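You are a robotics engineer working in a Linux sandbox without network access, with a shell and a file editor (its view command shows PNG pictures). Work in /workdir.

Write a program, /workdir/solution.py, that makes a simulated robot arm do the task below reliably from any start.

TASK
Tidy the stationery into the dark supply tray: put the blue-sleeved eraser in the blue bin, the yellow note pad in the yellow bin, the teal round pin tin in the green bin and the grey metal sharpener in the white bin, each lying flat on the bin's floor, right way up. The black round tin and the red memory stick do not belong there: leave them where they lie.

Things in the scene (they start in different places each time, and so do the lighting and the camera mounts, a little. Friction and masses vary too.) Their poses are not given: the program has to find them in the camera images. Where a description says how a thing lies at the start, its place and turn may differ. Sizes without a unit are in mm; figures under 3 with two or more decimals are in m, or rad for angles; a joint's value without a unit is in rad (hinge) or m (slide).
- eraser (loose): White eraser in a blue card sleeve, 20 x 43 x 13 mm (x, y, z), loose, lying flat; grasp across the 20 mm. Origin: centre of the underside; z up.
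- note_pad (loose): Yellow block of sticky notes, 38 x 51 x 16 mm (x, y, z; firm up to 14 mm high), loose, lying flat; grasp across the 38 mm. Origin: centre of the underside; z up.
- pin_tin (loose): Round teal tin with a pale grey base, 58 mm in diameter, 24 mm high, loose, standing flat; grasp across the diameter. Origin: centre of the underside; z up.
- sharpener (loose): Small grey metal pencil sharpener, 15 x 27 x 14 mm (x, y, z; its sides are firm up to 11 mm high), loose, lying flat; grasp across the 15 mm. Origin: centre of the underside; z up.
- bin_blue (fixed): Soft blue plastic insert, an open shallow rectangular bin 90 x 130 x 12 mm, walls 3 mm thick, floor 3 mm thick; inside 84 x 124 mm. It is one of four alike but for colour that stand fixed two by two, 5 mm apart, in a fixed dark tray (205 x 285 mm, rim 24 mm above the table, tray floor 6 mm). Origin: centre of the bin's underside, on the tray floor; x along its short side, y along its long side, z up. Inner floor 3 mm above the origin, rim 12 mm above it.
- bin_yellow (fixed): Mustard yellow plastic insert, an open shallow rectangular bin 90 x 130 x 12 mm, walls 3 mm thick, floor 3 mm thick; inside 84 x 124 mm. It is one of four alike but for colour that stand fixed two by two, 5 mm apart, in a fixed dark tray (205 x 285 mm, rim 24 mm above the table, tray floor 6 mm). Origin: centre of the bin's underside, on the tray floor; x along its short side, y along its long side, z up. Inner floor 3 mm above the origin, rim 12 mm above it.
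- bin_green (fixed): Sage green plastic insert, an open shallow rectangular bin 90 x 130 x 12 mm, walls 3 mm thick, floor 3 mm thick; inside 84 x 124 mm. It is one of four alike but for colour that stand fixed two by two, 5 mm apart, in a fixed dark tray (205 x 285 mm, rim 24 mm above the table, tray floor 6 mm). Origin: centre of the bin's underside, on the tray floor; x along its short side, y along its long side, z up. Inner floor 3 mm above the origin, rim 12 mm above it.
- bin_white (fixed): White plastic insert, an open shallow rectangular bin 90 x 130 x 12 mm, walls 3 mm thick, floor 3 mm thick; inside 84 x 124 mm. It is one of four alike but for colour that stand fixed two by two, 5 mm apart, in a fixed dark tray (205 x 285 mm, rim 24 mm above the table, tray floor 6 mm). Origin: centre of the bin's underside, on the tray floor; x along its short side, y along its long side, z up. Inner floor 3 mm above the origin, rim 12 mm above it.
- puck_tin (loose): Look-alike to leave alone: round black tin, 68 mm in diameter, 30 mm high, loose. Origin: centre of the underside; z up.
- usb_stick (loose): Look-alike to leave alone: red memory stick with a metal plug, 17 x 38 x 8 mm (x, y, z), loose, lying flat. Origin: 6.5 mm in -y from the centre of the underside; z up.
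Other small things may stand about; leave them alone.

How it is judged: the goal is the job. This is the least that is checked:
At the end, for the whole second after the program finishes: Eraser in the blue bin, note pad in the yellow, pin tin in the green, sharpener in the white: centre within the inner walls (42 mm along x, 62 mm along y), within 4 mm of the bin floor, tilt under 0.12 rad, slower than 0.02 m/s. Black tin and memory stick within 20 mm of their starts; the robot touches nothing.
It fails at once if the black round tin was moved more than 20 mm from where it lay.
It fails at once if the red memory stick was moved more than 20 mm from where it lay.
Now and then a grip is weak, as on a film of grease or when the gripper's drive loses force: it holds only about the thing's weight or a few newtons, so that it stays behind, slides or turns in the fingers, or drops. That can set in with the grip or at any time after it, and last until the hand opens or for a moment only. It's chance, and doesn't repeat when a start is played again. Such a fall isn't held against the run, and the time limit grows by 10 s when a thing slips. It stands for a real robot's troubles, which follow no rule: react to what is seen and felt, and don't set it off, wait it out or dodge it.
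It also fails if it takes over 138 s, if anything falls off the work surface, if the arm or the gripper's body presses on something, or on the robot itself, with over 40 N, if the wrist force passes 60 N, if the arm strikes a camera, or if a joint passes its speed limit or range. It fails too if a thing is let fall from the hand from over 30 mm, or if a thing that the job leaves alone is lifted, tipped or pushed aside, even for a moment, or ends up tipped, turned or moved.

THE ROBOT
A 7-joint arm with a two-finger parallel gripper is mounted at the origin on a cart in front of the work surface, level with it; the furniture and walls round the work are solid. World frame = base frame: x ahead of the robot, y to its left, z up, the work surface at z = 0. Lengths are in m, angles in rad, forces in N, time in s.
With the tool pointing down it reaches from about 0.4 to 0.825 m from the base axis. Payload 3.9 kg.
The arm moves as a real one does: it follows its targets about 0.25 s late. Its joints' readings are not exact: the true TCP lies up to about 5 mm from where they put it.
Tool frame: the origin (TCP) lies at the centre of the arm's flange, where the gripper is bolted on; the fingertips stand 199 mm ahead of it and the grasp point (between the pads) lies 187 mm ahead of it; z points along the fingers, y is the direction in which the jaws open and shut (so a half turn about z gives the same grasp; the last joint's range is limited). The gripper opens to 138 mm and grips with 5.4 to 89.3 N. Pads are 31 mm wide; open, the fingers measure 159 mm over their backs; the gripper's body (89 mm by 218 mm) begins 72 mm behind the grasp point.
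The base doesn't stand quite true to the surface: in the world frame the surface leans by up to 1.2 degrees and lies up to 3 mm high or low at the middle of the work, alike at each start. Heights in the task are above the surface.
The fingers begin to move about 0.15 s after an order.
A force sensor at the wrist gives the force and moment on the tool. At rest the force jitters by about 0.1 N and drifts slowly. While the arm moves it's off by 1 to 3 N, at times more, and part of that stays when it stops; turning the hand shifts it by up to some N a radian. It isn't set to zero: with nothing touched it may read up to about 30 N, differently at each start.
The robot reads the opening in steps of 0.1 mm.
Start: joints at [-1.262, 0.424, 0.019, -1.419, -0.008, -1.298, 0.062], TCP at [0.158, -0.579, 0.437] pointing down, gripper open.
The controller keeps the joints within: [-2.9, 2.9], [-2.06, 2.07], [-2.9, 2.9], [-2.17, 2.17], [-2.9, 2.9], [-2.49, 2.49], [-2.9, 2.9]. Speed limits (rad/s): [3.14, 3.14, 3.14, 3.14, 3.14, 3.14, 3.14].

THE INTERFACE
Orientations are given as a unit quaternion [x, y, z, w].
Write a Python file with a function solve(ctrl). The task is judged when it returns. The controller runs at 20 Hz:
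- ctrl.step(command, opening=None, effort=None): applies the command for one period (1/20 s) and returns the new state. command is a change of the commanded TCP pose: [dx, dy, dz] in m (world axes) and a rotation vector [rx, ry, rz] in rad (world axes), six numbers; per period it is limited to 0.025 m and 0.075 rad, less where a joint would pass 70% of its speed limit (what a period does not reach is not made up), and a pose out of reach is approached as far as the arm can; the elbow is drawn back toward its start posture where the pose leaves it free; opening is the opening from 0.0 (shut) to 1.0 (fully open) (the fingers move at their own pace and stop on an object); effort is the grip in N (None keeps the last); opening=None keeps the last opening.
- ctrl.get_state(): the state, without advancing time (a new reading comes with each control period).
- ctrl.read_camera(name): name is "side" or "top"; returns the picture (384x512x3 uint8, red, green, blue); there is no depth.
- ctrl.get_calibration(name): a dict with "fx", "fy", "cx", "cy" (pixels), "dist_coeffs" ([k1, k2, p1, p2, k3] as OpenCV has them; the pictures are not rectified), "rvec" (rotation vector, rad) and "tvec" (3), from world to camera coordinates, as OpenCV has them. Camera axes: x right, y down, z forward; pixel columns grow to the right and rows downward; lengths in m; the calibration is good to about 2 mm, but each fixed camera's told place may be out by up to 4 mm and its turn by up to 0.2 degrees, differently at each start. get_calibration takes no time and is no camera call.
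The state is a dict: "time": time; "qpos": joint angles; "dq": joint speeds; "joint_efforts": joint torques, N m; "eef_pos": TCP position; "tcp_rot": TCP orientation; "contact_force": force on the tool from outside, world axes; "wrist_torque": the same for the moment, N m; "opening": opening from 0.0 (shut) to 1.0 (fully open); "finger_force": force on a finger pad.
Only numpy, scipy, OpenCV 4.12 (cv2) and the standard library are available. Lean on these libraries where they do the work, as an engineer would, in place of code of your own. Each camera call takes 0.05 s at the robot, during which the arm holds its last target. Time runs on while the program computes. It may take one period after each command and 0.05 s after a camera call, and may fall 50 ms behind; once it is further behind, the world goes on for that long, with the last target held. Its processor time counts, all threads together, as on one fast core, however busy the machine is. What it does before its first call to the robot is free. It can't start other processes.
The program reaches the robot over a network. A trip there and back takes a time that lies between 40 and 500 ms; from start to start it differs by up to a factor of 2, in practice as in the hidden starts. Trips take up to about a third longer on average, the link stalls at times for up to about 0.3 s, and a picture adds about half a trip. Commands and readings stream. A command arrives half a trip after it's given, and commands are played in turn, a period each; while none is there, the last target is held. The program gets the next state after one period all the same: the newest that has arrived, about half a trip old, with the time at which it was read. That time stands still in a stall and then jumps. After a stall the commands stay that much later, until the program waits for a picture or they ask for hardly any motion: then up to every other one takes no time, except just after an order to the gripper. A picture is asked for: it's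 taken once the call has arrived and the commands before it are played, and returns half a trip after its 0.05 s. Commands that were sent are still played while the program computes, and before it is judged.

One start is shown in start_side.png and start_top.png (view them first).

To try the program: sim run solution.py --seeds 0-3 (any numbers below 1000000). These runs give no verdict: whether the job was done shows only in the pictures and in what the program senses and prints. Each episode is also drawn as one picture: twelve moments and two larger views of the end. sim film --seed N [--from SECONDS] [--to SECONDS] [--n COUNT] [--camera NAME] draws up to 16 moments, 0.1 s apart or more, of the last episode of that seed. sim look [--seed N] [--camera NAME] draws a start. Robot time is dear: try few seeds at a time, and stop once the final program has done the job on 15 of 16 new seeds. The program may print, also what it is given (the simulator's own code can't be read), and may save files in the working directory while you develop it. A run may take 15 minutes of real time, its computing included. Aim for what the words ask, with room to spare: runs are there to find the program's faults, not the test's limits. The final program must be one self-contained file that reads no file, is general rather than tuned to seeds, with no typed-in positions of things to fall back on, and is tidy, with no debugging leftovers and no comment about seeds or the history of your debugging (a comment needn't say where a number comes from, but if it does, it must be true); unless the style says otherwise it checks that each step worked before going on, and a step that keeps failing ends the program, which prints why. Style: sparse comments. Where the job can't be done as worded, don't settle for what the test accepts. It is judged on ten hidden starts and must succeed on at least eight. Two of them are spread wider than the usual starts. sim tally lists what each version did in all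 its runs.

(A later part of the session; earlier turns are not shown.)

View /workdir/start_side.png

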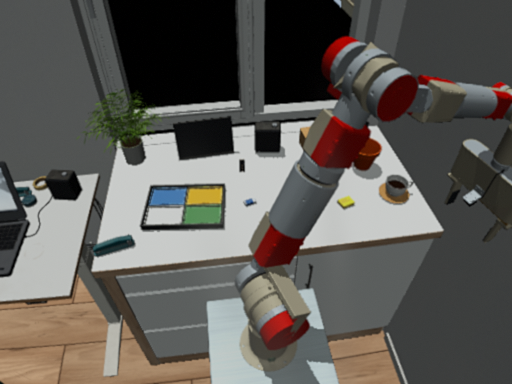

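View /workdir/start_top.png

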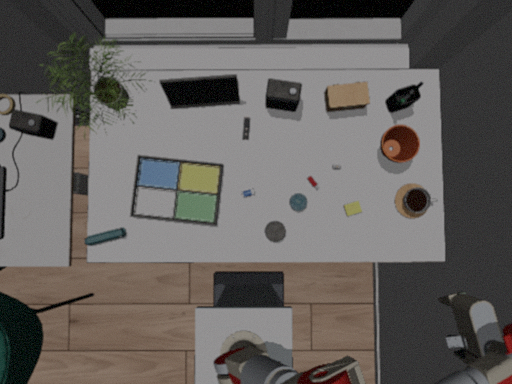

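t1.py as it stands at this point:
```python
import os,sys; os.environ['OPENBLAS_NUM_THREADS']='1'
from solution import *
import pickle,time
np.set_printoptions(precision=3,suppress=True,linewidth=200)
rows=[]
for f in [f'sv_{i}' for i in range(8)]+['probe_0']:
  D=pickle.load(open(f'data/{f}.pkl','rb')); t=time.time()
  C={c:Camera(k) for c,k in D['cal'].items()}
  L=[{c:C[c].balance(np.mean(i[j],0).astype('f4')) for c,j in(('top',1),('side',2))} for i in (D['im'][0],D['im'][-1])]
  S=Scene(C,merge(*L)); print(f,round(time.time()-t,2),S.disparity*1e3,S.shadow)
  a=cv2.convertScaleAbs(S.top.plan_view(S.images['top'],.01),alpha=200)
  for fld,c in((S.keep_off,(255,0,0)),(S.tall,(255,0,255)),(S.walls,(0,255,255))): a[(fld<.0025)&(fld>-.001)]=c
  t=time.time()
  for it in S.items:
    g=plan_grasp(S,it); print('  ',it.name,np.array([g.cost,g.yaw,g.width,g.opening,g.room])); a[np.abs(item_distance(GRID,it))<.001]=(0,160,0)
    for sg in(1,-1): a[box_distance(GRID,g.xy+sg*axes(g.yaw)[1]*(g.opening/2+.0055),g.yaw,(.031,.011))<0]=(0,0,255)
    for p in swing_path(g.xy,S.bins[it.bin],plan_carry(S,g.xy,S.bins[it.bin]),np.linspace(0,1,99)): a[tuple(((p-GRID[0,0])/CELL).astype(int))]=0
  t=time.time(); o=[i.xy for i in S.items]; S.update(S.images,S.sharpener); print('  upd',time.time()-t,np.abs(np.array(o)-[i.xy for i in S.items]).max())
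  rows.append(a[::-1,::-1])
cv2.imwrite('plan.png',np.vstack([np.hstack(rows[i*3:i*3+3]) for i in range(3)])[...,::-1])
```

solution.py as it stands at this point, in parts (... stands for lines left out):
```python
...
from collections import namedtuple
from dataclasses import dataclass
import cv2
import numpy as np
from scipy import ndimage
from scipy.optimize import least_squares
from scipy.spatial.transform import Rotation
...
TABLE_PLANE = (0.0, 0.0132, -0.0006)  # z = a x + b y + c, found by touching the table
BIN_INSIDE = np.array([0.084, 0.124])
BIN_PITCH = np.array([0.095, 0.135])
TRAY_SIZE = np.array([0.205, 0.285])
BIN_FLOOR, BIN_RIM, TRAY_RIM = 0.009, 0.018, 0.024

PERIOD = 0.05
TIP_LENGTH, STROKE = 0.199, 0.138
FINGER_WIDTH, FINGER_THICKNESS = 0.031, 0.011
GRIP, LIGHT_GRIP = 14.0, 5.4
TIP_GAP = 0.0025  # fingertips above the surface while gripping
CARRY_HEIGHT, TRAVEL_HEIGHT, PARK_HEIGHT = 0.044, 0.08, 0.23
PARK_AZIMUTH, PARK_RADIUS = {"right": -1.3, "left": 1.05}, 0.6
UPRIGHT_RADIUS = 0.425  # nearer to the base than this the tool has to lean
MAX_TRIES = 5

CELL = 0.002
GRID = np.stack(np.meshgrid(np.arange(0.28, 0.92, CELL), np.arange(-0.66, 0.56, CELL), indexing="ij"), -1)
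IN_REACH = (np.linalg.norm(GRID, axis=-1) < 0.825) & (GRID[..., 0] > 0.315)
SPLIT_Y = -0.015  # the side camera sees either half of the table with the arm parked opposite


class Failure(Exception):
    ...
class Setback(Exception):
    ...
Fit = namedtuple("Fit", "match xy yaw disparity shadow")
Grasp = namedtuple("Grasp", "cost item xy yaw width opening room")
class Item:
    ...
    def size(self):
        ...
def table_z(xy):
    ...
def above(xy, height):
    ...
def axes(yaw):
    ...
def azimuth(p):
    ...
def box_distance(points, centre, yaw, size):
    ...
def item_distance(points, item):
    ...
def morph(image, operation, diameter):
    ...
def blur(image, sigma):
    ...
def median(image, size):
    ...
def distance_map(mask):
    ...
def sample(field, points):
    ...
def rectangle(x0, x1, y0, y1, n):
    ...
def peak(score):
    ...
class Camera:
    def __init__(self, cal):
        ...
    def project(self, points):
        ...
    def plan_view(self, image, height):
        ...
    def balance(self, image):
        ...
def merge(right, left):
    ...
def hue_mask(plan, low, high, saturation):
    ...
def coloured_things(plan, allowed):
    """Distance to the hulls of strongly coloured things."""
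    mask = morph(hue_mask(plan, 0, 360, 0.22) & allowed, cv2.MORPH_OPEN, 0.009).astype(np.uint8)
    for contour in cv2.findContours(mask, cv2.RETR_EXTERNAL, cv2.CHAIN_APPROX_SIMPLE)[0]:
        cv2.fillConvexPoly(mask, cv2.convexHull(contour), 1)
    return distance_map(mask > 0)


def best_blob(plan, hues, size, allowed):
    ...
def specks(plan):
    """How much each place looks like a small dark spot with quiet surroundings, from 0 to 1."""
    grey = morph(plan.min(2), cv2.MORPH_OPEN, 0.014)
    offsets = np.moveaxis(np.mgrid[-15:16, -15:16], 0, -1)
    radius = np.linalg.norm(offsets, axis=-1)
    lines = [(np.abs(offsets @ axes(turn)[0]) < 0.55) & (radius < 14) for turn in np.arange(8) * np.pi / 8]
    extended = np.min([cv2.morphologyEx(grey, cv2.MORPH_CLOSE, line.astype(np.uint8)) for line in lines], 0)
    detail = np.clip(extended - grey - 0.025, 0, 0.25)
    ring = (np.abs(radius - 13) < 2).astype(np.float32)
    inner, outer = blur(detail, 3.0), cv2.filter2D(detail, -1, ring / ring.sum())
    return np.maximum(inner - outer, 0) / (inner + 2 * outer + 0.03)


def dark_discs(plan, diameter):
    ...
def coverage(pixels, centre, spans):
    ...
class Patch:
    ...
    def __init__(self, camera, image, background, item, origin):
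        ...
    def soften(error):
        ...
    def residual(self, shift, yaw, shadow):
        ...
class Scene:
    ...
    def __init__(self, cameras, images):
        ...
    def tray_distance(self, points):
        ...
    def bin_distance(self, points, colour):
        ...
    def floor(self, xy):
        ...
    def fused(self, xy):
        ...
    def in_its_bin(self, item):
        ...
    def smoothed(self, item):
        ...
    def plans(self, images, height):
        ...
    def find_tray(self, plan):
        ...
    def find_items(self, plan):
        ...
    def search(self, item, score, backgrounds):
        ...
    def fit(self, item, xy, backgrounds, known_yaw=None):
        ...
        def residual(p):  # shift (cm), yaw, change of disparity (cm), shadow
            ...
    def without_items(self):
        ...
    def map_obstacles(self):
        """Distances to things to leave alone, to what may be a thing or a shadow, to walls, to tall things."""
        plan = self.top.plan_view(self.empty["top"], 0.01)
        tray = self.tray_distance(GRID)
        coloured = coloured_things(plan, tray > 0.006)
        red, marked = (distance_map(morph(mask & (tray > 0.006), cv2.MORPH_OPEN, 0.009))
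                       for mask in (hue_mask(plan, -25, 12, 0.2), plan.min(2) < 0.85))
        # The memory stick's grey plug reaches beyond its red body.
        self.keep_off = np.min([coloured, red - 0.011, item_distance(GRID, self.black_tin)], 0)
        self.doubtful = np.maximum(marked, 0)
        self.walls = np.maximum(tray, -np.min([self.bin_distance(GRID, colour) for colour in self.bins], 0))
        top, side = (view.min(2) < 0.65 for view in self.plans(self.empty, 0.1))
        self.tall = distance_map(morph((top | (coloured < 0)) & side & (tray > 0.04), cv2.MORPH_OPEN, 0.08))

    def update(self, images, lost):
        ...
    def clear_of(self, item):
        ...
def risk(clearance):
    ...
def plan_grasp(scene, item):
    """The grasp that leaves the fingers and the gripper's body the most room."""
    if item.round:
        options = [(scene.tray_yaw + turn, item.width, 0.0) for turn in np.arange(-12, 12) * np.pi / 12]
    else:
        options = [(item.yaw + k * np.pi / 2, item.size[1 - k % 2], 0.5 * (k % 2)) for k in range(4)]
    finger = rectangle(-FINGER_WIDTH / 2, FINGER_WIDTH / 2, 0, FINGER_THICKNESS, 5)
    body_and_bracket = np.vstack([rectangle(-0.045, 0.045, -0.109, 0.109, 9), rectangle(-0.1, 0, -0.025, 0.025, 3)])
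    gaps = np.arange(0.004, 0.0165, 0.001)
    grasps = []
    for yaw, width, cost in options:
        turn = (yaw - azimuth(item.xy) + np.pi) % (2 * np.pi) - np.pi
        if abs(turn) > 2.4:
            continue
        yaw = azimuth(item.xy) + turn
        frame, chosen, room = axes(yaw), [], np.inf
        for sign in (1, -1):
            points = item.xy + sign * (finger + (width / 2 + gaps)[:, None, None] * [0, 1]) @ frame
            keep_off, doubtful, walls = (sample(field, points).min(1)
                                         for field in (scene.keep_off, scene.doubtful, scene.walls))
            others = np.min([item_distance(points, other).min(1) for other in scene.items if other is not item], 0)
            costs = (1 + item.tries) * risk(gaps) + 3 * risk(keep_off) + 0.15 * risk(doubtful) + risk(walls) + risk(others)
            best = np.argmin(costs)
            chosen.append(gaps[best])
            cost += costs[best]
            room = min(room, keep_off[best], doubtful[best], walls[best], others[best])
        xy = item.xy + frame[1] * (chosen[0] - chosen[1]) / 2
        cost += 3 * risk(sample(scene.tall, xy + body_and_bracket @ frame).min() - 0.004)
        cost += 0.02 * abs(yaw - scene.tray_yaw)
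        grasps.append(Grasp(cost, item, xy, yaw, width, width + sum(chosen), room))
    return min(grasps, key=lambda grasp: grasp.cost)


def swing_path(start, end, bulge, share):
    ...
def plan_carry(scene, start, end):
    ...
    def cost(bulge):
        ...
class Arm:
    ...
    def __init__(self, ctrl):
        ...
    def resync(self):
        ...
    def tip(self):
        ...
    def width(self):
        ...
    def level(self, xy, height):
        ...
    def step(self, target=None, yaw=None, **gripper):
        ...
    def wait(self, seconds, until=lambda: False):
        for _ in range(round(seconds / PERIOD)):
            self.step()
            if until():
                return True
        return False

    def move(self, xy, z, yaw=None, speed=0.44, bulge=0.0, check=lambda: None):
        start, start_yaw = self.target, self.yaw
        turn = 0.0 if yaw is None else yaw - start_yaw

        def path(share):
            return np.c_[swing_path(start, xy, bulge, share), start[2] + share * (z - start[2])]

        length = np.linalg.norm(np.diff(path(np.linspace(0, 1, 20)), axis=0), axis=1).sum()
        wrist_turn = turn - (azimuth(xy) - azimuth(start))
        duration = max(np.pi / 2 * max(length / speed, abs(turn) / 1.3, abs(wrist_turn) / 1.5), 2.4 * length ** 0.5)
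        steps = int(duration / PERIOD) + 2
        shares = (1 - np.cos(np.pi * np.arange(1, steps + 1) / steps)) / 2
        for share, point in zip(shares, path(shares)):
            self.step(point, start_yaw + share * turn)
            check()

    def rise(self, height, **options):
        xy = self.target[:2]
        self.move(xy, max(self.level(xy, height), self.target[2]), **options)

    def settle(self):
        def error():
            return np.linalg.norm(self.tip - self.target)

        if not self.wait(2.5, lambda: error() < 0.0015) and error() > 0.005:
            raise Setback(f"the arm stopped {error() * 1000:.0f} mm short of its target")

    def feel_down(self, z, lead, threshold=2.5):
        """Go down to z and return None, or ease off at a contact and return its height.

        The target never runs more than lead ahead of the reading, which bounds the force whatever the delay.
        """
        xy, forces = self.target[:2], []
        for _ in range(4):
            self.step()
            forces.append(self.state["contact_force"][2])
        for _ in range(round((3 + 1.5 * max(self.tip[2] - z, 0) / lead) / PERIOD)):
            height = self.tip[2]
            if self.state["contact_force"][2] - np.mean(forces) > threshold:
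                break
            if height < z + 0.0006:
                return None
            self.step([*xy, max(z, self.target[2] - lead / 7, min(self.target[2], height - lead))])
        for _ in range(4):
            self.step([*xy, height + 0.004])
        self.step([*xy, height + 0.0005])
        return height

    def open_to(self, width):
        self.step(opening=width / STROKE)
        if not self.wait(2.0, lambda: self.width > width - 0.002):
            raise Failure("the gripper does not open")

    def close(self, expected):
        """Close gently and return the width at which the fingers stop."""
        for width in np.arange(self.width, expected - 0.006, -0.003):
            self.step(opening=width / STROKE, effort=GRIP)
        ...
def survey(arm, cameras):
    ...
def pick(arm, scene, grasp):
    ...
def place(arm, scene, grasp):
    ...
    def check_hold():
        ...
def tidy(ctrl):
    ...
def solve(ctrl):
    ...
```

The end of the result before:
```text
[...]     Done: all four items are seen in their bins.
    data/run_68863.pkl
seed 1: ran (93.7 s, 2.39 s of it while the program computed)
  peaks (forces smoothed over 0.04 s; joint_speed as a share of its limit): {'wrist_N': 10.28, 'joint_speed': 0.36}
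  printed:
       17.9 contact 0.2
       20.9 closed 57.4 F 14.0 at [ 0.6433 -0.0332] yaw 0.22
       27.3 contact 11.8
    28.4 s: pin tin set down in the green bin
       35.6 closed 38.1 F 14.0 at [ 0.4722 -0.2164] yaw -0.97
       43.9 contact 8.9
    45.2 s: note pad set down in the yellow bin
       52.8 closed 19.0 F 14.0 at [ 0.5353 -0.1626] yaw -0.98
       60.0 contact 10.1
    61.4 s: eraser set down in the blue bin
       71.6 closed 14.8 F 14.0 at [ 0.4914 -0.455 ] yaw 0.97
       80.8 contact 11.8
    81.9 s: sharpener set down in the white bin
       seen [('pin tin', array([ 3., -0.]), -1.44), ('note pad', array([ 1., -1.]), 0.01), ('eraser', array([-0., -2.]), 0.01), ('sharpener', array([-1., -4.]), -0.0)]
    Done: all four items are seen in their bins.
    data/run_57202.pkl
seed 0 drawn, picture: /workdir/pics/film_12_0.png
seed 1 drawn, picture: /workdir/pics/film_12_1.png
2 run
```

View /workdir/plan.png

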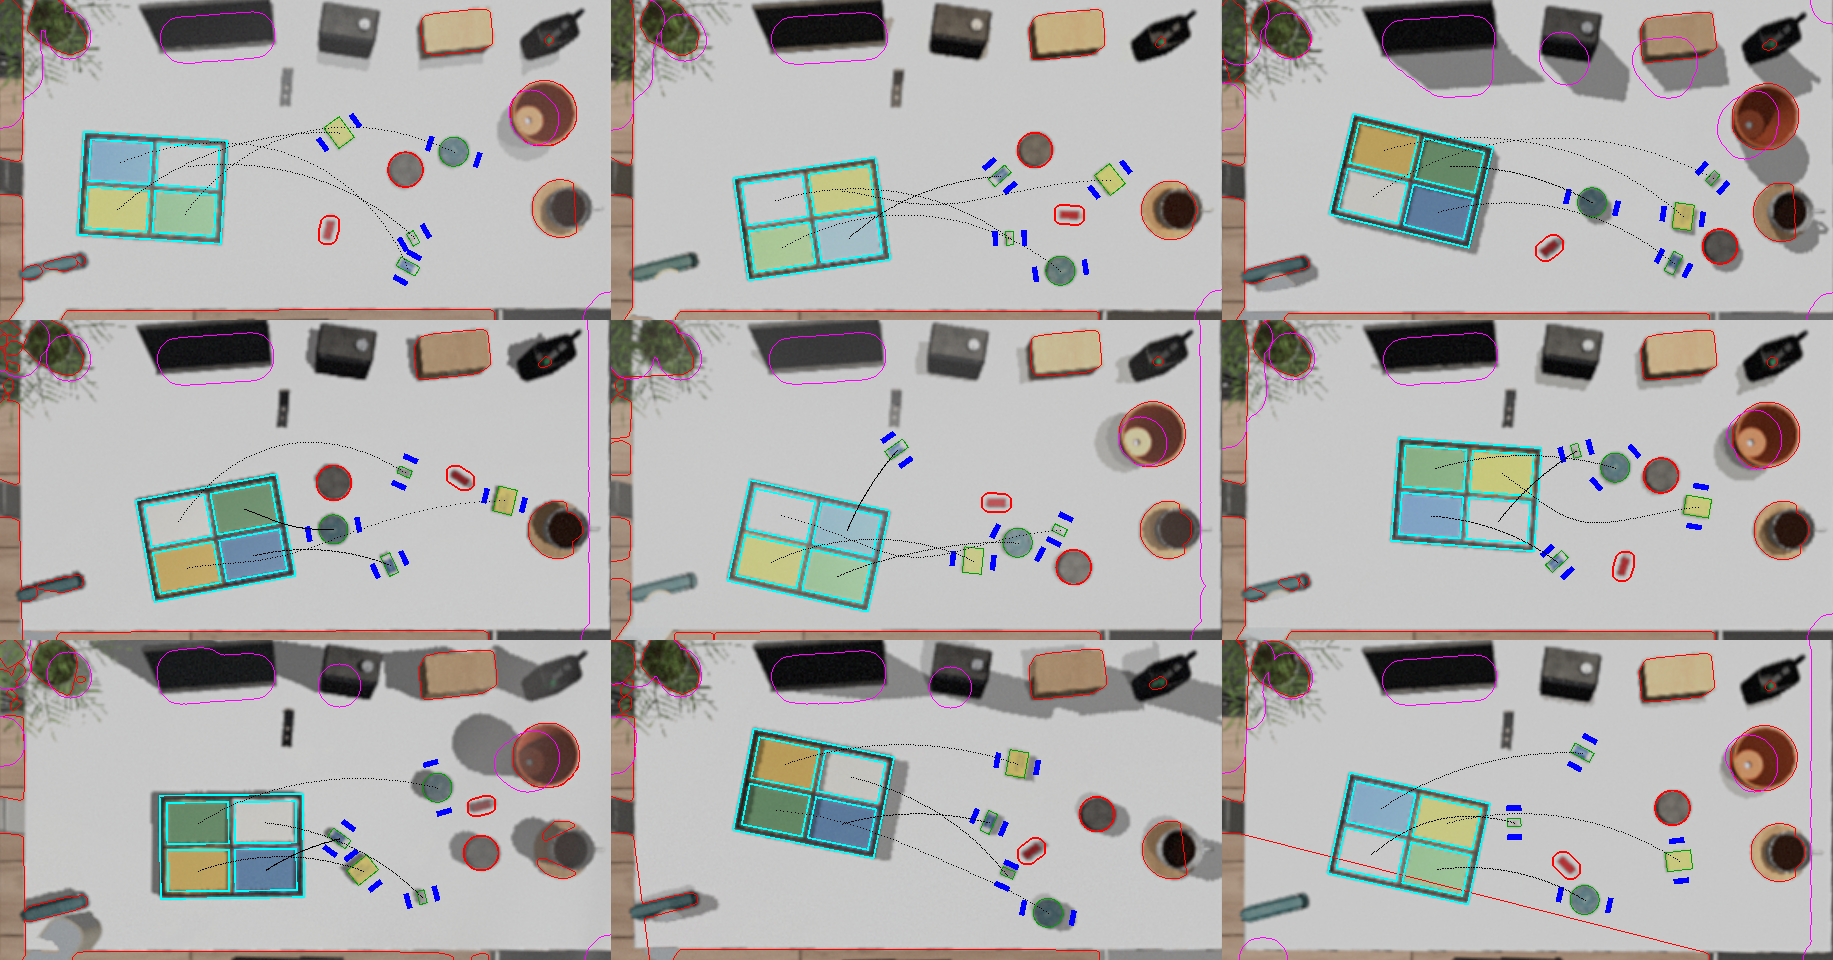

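```bash
cd /workdir; cat > tl.py <<'E'
import sys,pickle,numpy as np,cv2
from solution import *
D=pickle.load(open(sys.argv[1],'rb')); a,b=map(float,sys.argv[2:4])
L=[(p,s) for p,s in D['log'] if a<=s['time']<=b]; t=np.array([s['time'] for p,s in L])
tip=np.array([s['eef_pos']+Rotation.from_quat(s['tcp_rot']).apply([0,0,.199]) for p,s in L]); tg=np.array([p for p,s in L])
f=np.array([s['contact_force'][2] for p,s in L])
rows=[('z',(tip[:,2]-table_z(tip[:,:2]))*1e3,0,100),('exy',np.linalg.norm((tip-tg)[:,:2],axis=1)*1e3,0,10),('fz',f-np.median(f),-5,15),('w',[s['opening']*138 for p,s in L],0,100),('grip',[s['finger_force'] for p,s in L],0,20)]
im=np.full((850,1600,3),255,'u1')
for k in np.arange(np.ceil(a),b,1 if b-a<50 else 5): x=int((k-a)/(b-a)*1600); im[:,x]=220; cv2.putText(im,str(int(k)),(x,845),0,.4,(0,0,0))
for i,(n,v,lo,hi) in enumerate(rows):
    im[165*(i+1)]=150; cv2.putText(im,f'{n} {lo}..{hi}',(0,165*i+15),0,.5,(0,0,255))
    cv2.polylines(im,[np.c_[(t-a)/(b-a)*1600,165*(i+1)-160*np.clip((np.array(v)-lo)/(hi-lo),0,1)].astype('i4')],False,(200,0,0))
cv2.imwrite('tl.png',im)
E
python3 tl.py data/run_57202.pkl 0 48
```

View /workdir/tl.png

View /workdir/pics/film_12_0.png

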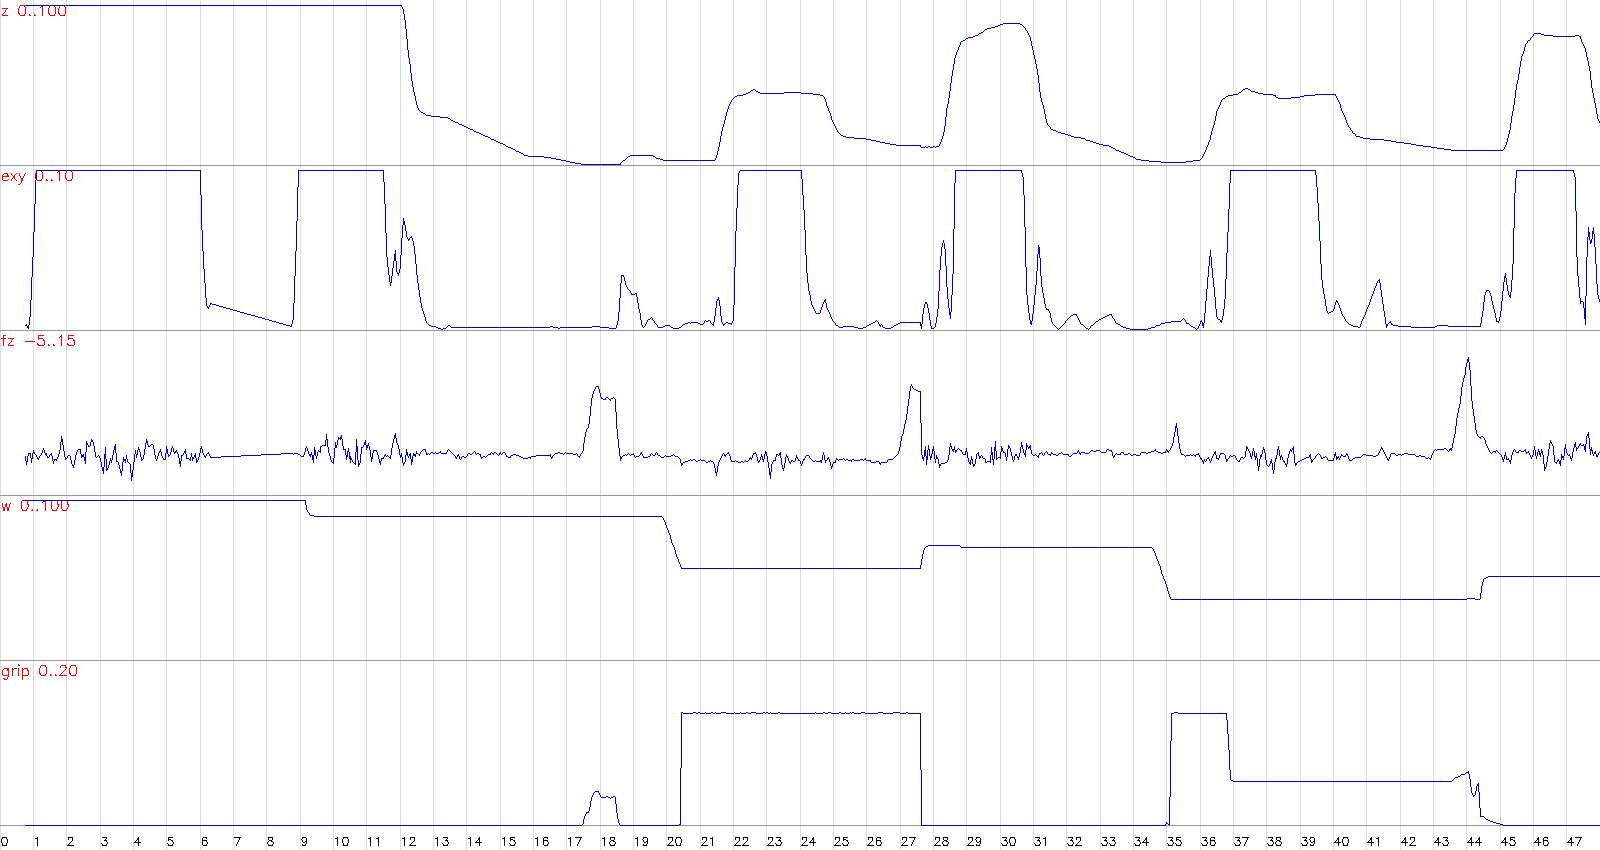

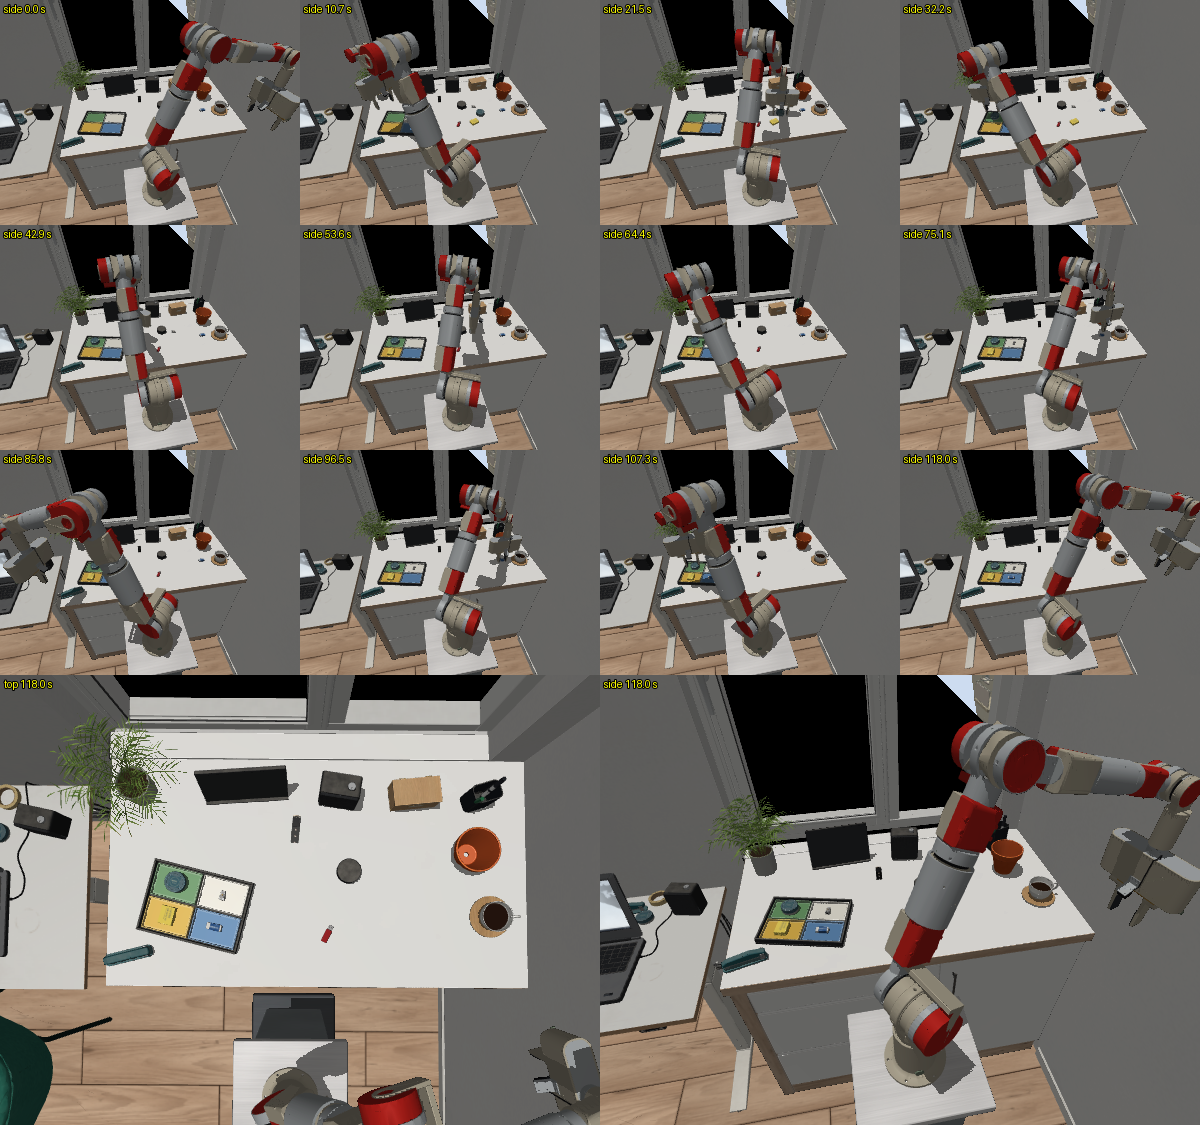

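```bash
cd /workdir; python3 - <<'E'
s=open('solution.py').read()
def rep(a,b):
    global s
    assert a in s,a
    s=s.replace(a,b)
def between(a,b,t):
    global s
    i=s.index(a); j=s.index(b,i) if b else len(s); s=s[:i]+t+s[j:]
rep("        cv2.fillConvexPoly(mask, cv2.convexHull(contour), 1)\n","        if max(cv2.boundingRect(contour)[2:]) * CELL < 0.16:\n            cv2.fillConvexPoly(mask, cv2.convexHull(contour), 1)\n")
rep("Distance to the hulls of strongly coloured things.","Distance to strongly coloured things, the small ones filled out to their hulls.")
rep("    return np.maximum(inner - outer, 0) / (inner + 2 * outer + 0.03)","""    bars = blur(np.maximum(morph(extended, cv2.MORPH_BLACKHAT, 0.036) - 0.1, 0), 3.0)
    return np.maximum(inner - outer, 0) / (inner + 2 * outer + 3 * bars + 0.03)""")
rep("cv2.MORPH_OPEN, 0.08))","cv2.MORPH_OPEN, 0.072))")
rep(".min() - 0.004)",".min() - 0.008)")
rep("TIP_GAP = 0.0025","TIP_GAP = 0.003")
rep("0.044, 0.08, 0.23","0.042, 0.08, 0.23")
rep("MAX_TRIES = 5\n","MAX_TRIES = 5\nTIME_LIMIT, SURVEY_TIME = 138.0, 13.0\n")
rep("speed=0.44","speed=0.46")
between("        duration = max(","        for share, point",'''        ramp = min(length ** 0.5, speed) / 0.9 + PERIOD
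        cruise = max(length / speed, abs(turn) / 1.35, abs(wrist_turn) / 1.5, ramp)
        pace = np.convolve(np.ones(int(cruise / PERIOD) + 1), np.ones(int(ramp / PERIOD) + 1))
        shares = np.cumsum(pace) / pace.sum()
''')
between("    def settle(","    def open_to",'''    def settle(self):
        """Wait for the arm to catch up; returns how far off it stays."""
        def error():
            return np.linalg.norm(self.tip - self.target)

        self.wait(2.5, lambda: error() < 0.0015)
        return error()

    def feel_down(self, expected, lowest, threshold=2.5):
        """Go down to lowest and return None, or ease off at a contact and return its height.

        The target leads the reading by a few mm at most, and least from the expected height on.
        That bounds the force whatever the delay.
        """
        xy, forces = self.target[:2], []
        for _ in range(4):
            self.step()
            forces.append(self.state["contact_force"][2])
        for _ in range(round((3 + max(self.tip[2] - lowest, 0) / 0.003) / PERIOD)):
            height = self.tip[2]
            if self.state["contact_force"][2] - np.mean(forces) > threshold:
                break
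            if height < lowest + 0.0008:
                return None
            lead = np.clip(0.5 * (height - expected) + 0.0015, 0.0022, 0.005)
            self.step([*xy, max(lowest, self.target[2] - lead / 7, min(self.target[2], height - lead))])
        for _ in range(4):
            self.step([*xy, height + 0.004])
        self.step([*xy, height + 0.0005])
        return height

''')
between("def pick(",None,'''def reach_down(arm, scene, grasp):
    """Bring the open fingers down round the item, by feel from where they could meet something."""
    item, xy = grasp.item, scene.fused(grasp.xy)
    floor = scene.floor(item.xy)
    highest = floor + item.height
    if grasp.room < 0.012:
        highest = max(highest, scene.black_tin.height)
    if sample(scene.walls, item.xy[None])[0] < item.length / 2:
        highest = TRAY_RIM + item.height + 0.006
    arm.step(opening=grasp.opening / STROKE)
    arm.move(xy, arm.level(xy, TRAVEL_HEIGHT), grasp.yaw)
    arm.wait(0.1)
    arm.move(xy, arm.level(xy, highest + 0.007), speed=0.2)
    if arm.settle() > 0.005:
        raise Setback("the arm does not get to it")

    surface = arm.level(xy, floor)
    if arm.table_offset is None:
        contact = arm.feel_down(surface, surface - 0.015)
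        if contact is None:
            raise Failure("the table is not felt where it should be")
        if contact < surface + 0.006:
            arm.table_offset = contact - surface
    else:
        contact = arm.feel_down(surface + TIP_GAP, surface + TIP_GAP)
    if contact is not None:
        # Joint friction swallows a small reversal, so come at the height from above again.
        arm.move(xy, contact + 0.008)
        arm.wait(2.0, lambda: arm.tip[2] > contact + 0.001)
        arm.move(xy, contact + TIP_GAP)
        arm.wait(0.6)


def grip(arm, grasp):
    item = grasp.item
    for _ in range(3):
        width = arm.close(grasp.width)
        if not item.width - 0.003 < width < np.hypot(*item.size) + 0.002:
            arm.open_to(grasp.opening)
            raise Setback(f"the fingers closed to {width * 1000:.1f} mm")
        if arm.state["finger_force"] > 0.6 * GRIP:
            return
        arm.open_to(grasp.opening)
    raise Setback("the grip stays weak")


def place(arm, scene, grasp):
    item, centre = grasp.item, scene.bins[grasp.item.bin]
    xy = scene.fused(centre)

    def check_hold():
        if arm.width < 0.008:
            raise Setback("it slipped from the fingers")

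    arm.rise(CARRY_HEIGHT, speed=0.1, check=check_hold)
    arm.wait(0.3)
    arm.move(xy, arm.level(xy, CARRY_HEIGHT), scene.tray_yaw, speed=0.25,
             bulge=plan_carry(scene, grasp.xy, centre), check=check_hold)
    arm.wait(0.2)
    # Should the item drop now, the fingers must not run into it unguarded.
    arm.move(xy, arm.level(xy, BIN_FLOOR + item.height + 0.003), speed=0.06, check=check_hold)
    arm.settle()
    check_hold()
    seat = arm.level(xy, BIN_FLOOR + TIP_GAP)
    contact = arm.feel_down(seat, seat - 0.012)
    check_hold()
    if contact is not None and contact > seat + 0.003:
        # It hangs askew: loosen the grip so that the floor turns it flat.
        arm.step(effort=LIGHT_GRIP)
        contact = arm.feel_down(seat, seat - 0.012, threshold=7.0)
    if contact is None:
        raise Failure(f"the floor of the {item.bin} bin is not felt where it should be")
    width = arm.width
    arm.open_to(width + 0.02)
    arm.rise(TRAVEL_HEIGHT, speed=0.15)
    if width < item.width - 0.003 or contact > seat + 0.005:
        raise Setback("it did not go down flat")
    item.xy = centre


def tidy(ctrl):
    cameras = {name: Camera(ctrl.get_calibration(name)) for name in ("top", "side")}
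    arm = Arm(ctrl)
    scene = Scene(cameras, survey(arm, cameras))
    pending = list(scene.items)
    while pending:
        # Whatever fell into the tray goes first, then the item with the most room round it.
        strays = [item for item in pending if scene.floor(item.xy)]
        grasp = min((plan_grasp(scene, item) for item in strays or pending), key=lambda g: g.cost)
        item, lost = grasp.item, None
        if item.tries == MAX_TRIES:
            raise Failure(f"the {item.name} is not in its bin after {MAX_TRIES} tries")
        item.tries += 1
        try:
            reach_down(arm, scene, grasp)
            grip(arm, grasp)
            place(arm, scene, grasp)
            pending.remove(item)
            print(f"{arm.state['time']:.1f} s: {item.name} set down in the {item.bin} bin")
        except Setback as setback:
            print(f"{arm.state['time']:.1f} s: {item.name}: {setback}")
            lost = item
        if not pending and TIME_LIMIT - SURVEY_TIME < arm.state["time"]:
            arm.settle()
            return "all four items were felt to go into their bins; no time was left for a last look"
        if lost or not pending:
            scene.update(survey(arm, cameras), lost)
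            pending = [item for item in scene.items if not scene.in_its_bin(item)]
    return "all four items are seen in their bins"


def solve(ctrl):
    try:
        print(f"Done: {tidy(ctrl)}.")
    except Failure as failure:
        print(f"Stopped: {failure}.")
''')
open('solution.py','w').write(s)
E
python3 t2.py | head -20; python3 t1.py | grep -E "sv_|probe|sharp"; cat solution.py devtail.py > dev.py; for s in 11 76 59 15; do sim run dev.py --seeds $s; done
```

```text
4 [ 0.55 -0.03] 0.71398735 [ 0.57 -0.32] 0.58829445
20 [ 0.48 -0.37] 0.3312931 [ 0.41 -0.27] 0.275259
32 [ 0.55 -0.18] 0.7916504 [ 0.59 -0.33] 0.63523316
blue [180.83   0.17   0.54   0.45] [210.54   0.33   0.9    0.58] [213.08   0.42   1.     0.72]
green [94.65  0.15  0.65  0.42] [118.01   0.22   0.8    0.58] [140.54   0.28   1.     0.71]
yellow [40.6   0.28  0.88  0.43] [49.91  0.41  0.99  0.58] [60.88  0.53  1.04  0.72]
white [9.21 0.   0.93 0.42] [82.35  0.    1.    0.59] [355.59   0.04   1.07   0.71]
tin [160.5    0.07   0.46   0.42   0.35  -0.46] [187.2    0.2    0.6    0.59   0.51  -0.25] [197.57   0.31   0.77   0.72   0.71  -0.02]
pad [47.48  0.29  0.83  0.44  0.34 -0.46] [52.94  0.39  0.98  0.59  0.52 -0.24] [60.39  0.45  1.    0.72  0.68 -0.02]
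er [212.11   0.16   0.5    0.42   0.33  -0.47] [215.66   0.35   0.75   0.59   0.51  -0.26] [218.82   0.45   0.92   0.72   0.7   -0.01]
sv_0 2.0 [0.31  2.681] [-0.172  0.069]
   sharpener [0.066 0.525 0.015 0.042 0.011]
sv_1 1.97 [ 1.003 -6.31 ] [-0.229 -0.019]
   sharpener [0.012 0.02  0.015 0.047 0.054]
sv_2 2.01 [10.899  3.341] [-0.66  -0.573]
   sharpener [ 0.206 -0.729  0.015  0.047  0.047]
sv_3 2.08 [-0.317 -1.53 ] [0.144 0.196]
   sharpener [0.029 1.155 0.015 0.047 0.062]
sv_4 1.9 [-4.432 -0.627] [0.053 0.187]
   sharpener [0.076 1.117 0.015 0.044 0.011]
sv_5 1.93 [2.328 1.647] [-0.218  0.053]
   sharpener [0.017 0.27  0.015 0.047 0.021]
sv_6 1.9 [5.094 3.318] [0.376 0.885]
   sharpener [0.015 0.262 0.015 0.047 0.062]
sv_7 1.95 [-6.388  3.961] [-0.433 -1.359]
   sharpener [0.482 1.161 0.015 0.036 0.007]
probe_0 1.87 [ 0.683 -0.356] [-0.14   0.054]
   sharpener [ 0.036 -1.541  0.015  0.047  0.033]
seed 11: ran (81.82 s, 2.58 s of it while the program computed)
  peaks (forces smoothed over 0.04 s; joint_speed as a share of its limit): {'wrist_N': 10.74, 'joint_speed': 0.27}
  printed:
       14.5 contact 0.2
       17.6 closed 57.0 F 14.0 at [ 0.5175 -0.1773] yaw -0.24
       24.5 contact 13.4
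    25.6 s: pin tin set down in the green bin
       32.2 closed 18.8 F 14.0 at [ 0.396  -0.3403] yaw -0.48
       39.4 contact 11.7
    40.7 s: eraser set down in the blue bin
       47.5 closed 38.1 F 14.0 at [ 0.4893 -0.3589] yaw -0.14
       54.9 contact 12.0
    56.0 s: note pad set down in the yellow bin
       62.7 closed 14.8 F 14.0 at [ 0.5662 -0.4188] yaw -0.77
       70.4 contact 11.6
    71.6 s: sharpener set down in the white bin
       seen [('pin tin', array([ 1., -4.]), -0.58), ('note pad', array([ 2., -5.]), 0.01), ('eraser', array([ 2., -3.]), 0.03), ('sharpener', array([-0., -5.]), 0.13)]
    Done: all four items are seen in their bins.
    data/run_40206.pkl
seed 11 drawn, picture: /workdir/pics/film_13_11.png
1 run
seed 76: ran (86.18 s, 2.33 s of it while the program computed)
  peaks (forces smoothed over 0.04 s; joint_speed as a share of its limit): {'wrist_N': 15.4, 'joint_speed': 0.25}
  printed:
       14.9 contact 0.3
       17.8 closed 57.4 F 14.0 at [ 0.4031 -0.1556] yaw 0.11
       25.3 contact 12.2
    26.5 s: pin tin set down in the green bin
       33.1 closed 38.1 F 14.0 at [ 0.5152 -0.1237] yaw -0.57
       40.4 contact 8.9
    41.7 s: note pad set down in the yellow bin
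       51.0 closed 18.8 F 14.0 at [ 0.5294 -0.2082] yaw -0.12
       56.8 contact 12.0
    58.0 s: eraser set down in the blue bin
       66.7 closed 14.8 F 10.4 at [ 0.5157 -0.4549] yaw -0.34
       74.1 contact 8.5
    75.4 s: sharpener set down in the white bin
       seen [('pin tin', array([ 2., -4.]), -0.14), ('note pad', array([-0., -5.]), 0.0), ('eraser', array([ 1., -5.]), -0.0), ('sharpener', array([ 2., -3.]), -0.04)]
    Done: all four items are seen in their bins.
    data/run_22704.pkl
seed 76 drawn, picture: /workdir/pics/film_14_76.png
1 run
seed 59: ran (89.91 s, 2.29 s of it while the program computed)
  peaks (forces smoothed over 0.04 s; joint_speed as a share of its limit): {'wrist_N': 17.89, 'joint_speed': 0.46}
  printed:
       15.9 contact 0.2
       18.9 closed 57.2 F 14.0 at [ 0.5352 -0.2532] yaw -0.06
       27.5 contact 9.1
    28.7 s: pin tin set down in the green bin
       35.7 closed 38.1 F 14.0 at [ 0.4359 -0.0573] yaw 0.98
       42.8 contact 12.4
    44.0 s: note pad set down in the yellow bin
       51.9 closed 14.8 F 14.0 at [ 0.4121 -0.4347] yaw -1.32
       60.2 contact 10.4
    61.5 s: sharpener set down in the white bin
       69.0 closed 18.8 F 14.0 at [ 0.5878 -0.3541] yaw -1.38
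       77.3 contact 10.8
    78.8 s: eraser set down in the blue bin
       seen [('pin tin', array([ 3., -7.]), 0.27), ('note pad', array([ 0., -1.]), -1.56), ('eraser', array([-1., -4.]), -0.01), ('sharpener', array([-5., -6.]), 0.03)]
    Done: all four items are seen in their bins.
    data/run_41995.pkl
seed 59 drawn, picture: /workdir/pics/film_15_59.png
1 run
seed 15: ran (84.03 s, 2.34 s of it while the program computed)
  peaks (forces smoothed over 0.04 s; joint_speed as a share of its limit): {'wrist_N': 12.72, 'joint_speed': 0.44}
  printed:
       14.2 contact 0.1
       17.1 closed 38.2 F 13.9 at [ 0.4365 -0.1635] yaw -0.11
       23.3 contact 12.5
    24.5 s: note pad set down in the yellow bin
       32.5 closed 57.6 F 14.0 at [ 0.4723 -0.2527] yaw -0.22
       40.6 contact 12.3
    41.8 s: pin tin set down in the green bin
       49.7 closed 18.8 F 14.0 at [ 0.658  -0.0111] yaw -0.96
       55.0 contact 11.8
    56.2 s: eraser set down in the blue bin
       64.6 closed 14.8 F 14.0 at [ 0.4986 -0.3372] yaw 1.11
       72.2 contact 11.9
    73.5 s: sharpener set down in the white bin
       seen [('pin tin', array([ 1., -1.]), 1.22), ('note pad', array([ 3., -2.]), 0.01), ('eraser', array([-2., -1.]), -0.03), ('sharpener', array([-1.,  0.]), 0.07)]
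    Done: all four items are seen in their bins.
    data/run_17066.pkl
seed 15 drawn, picture: /workdir/pics/film_16_15.png
1 run
```

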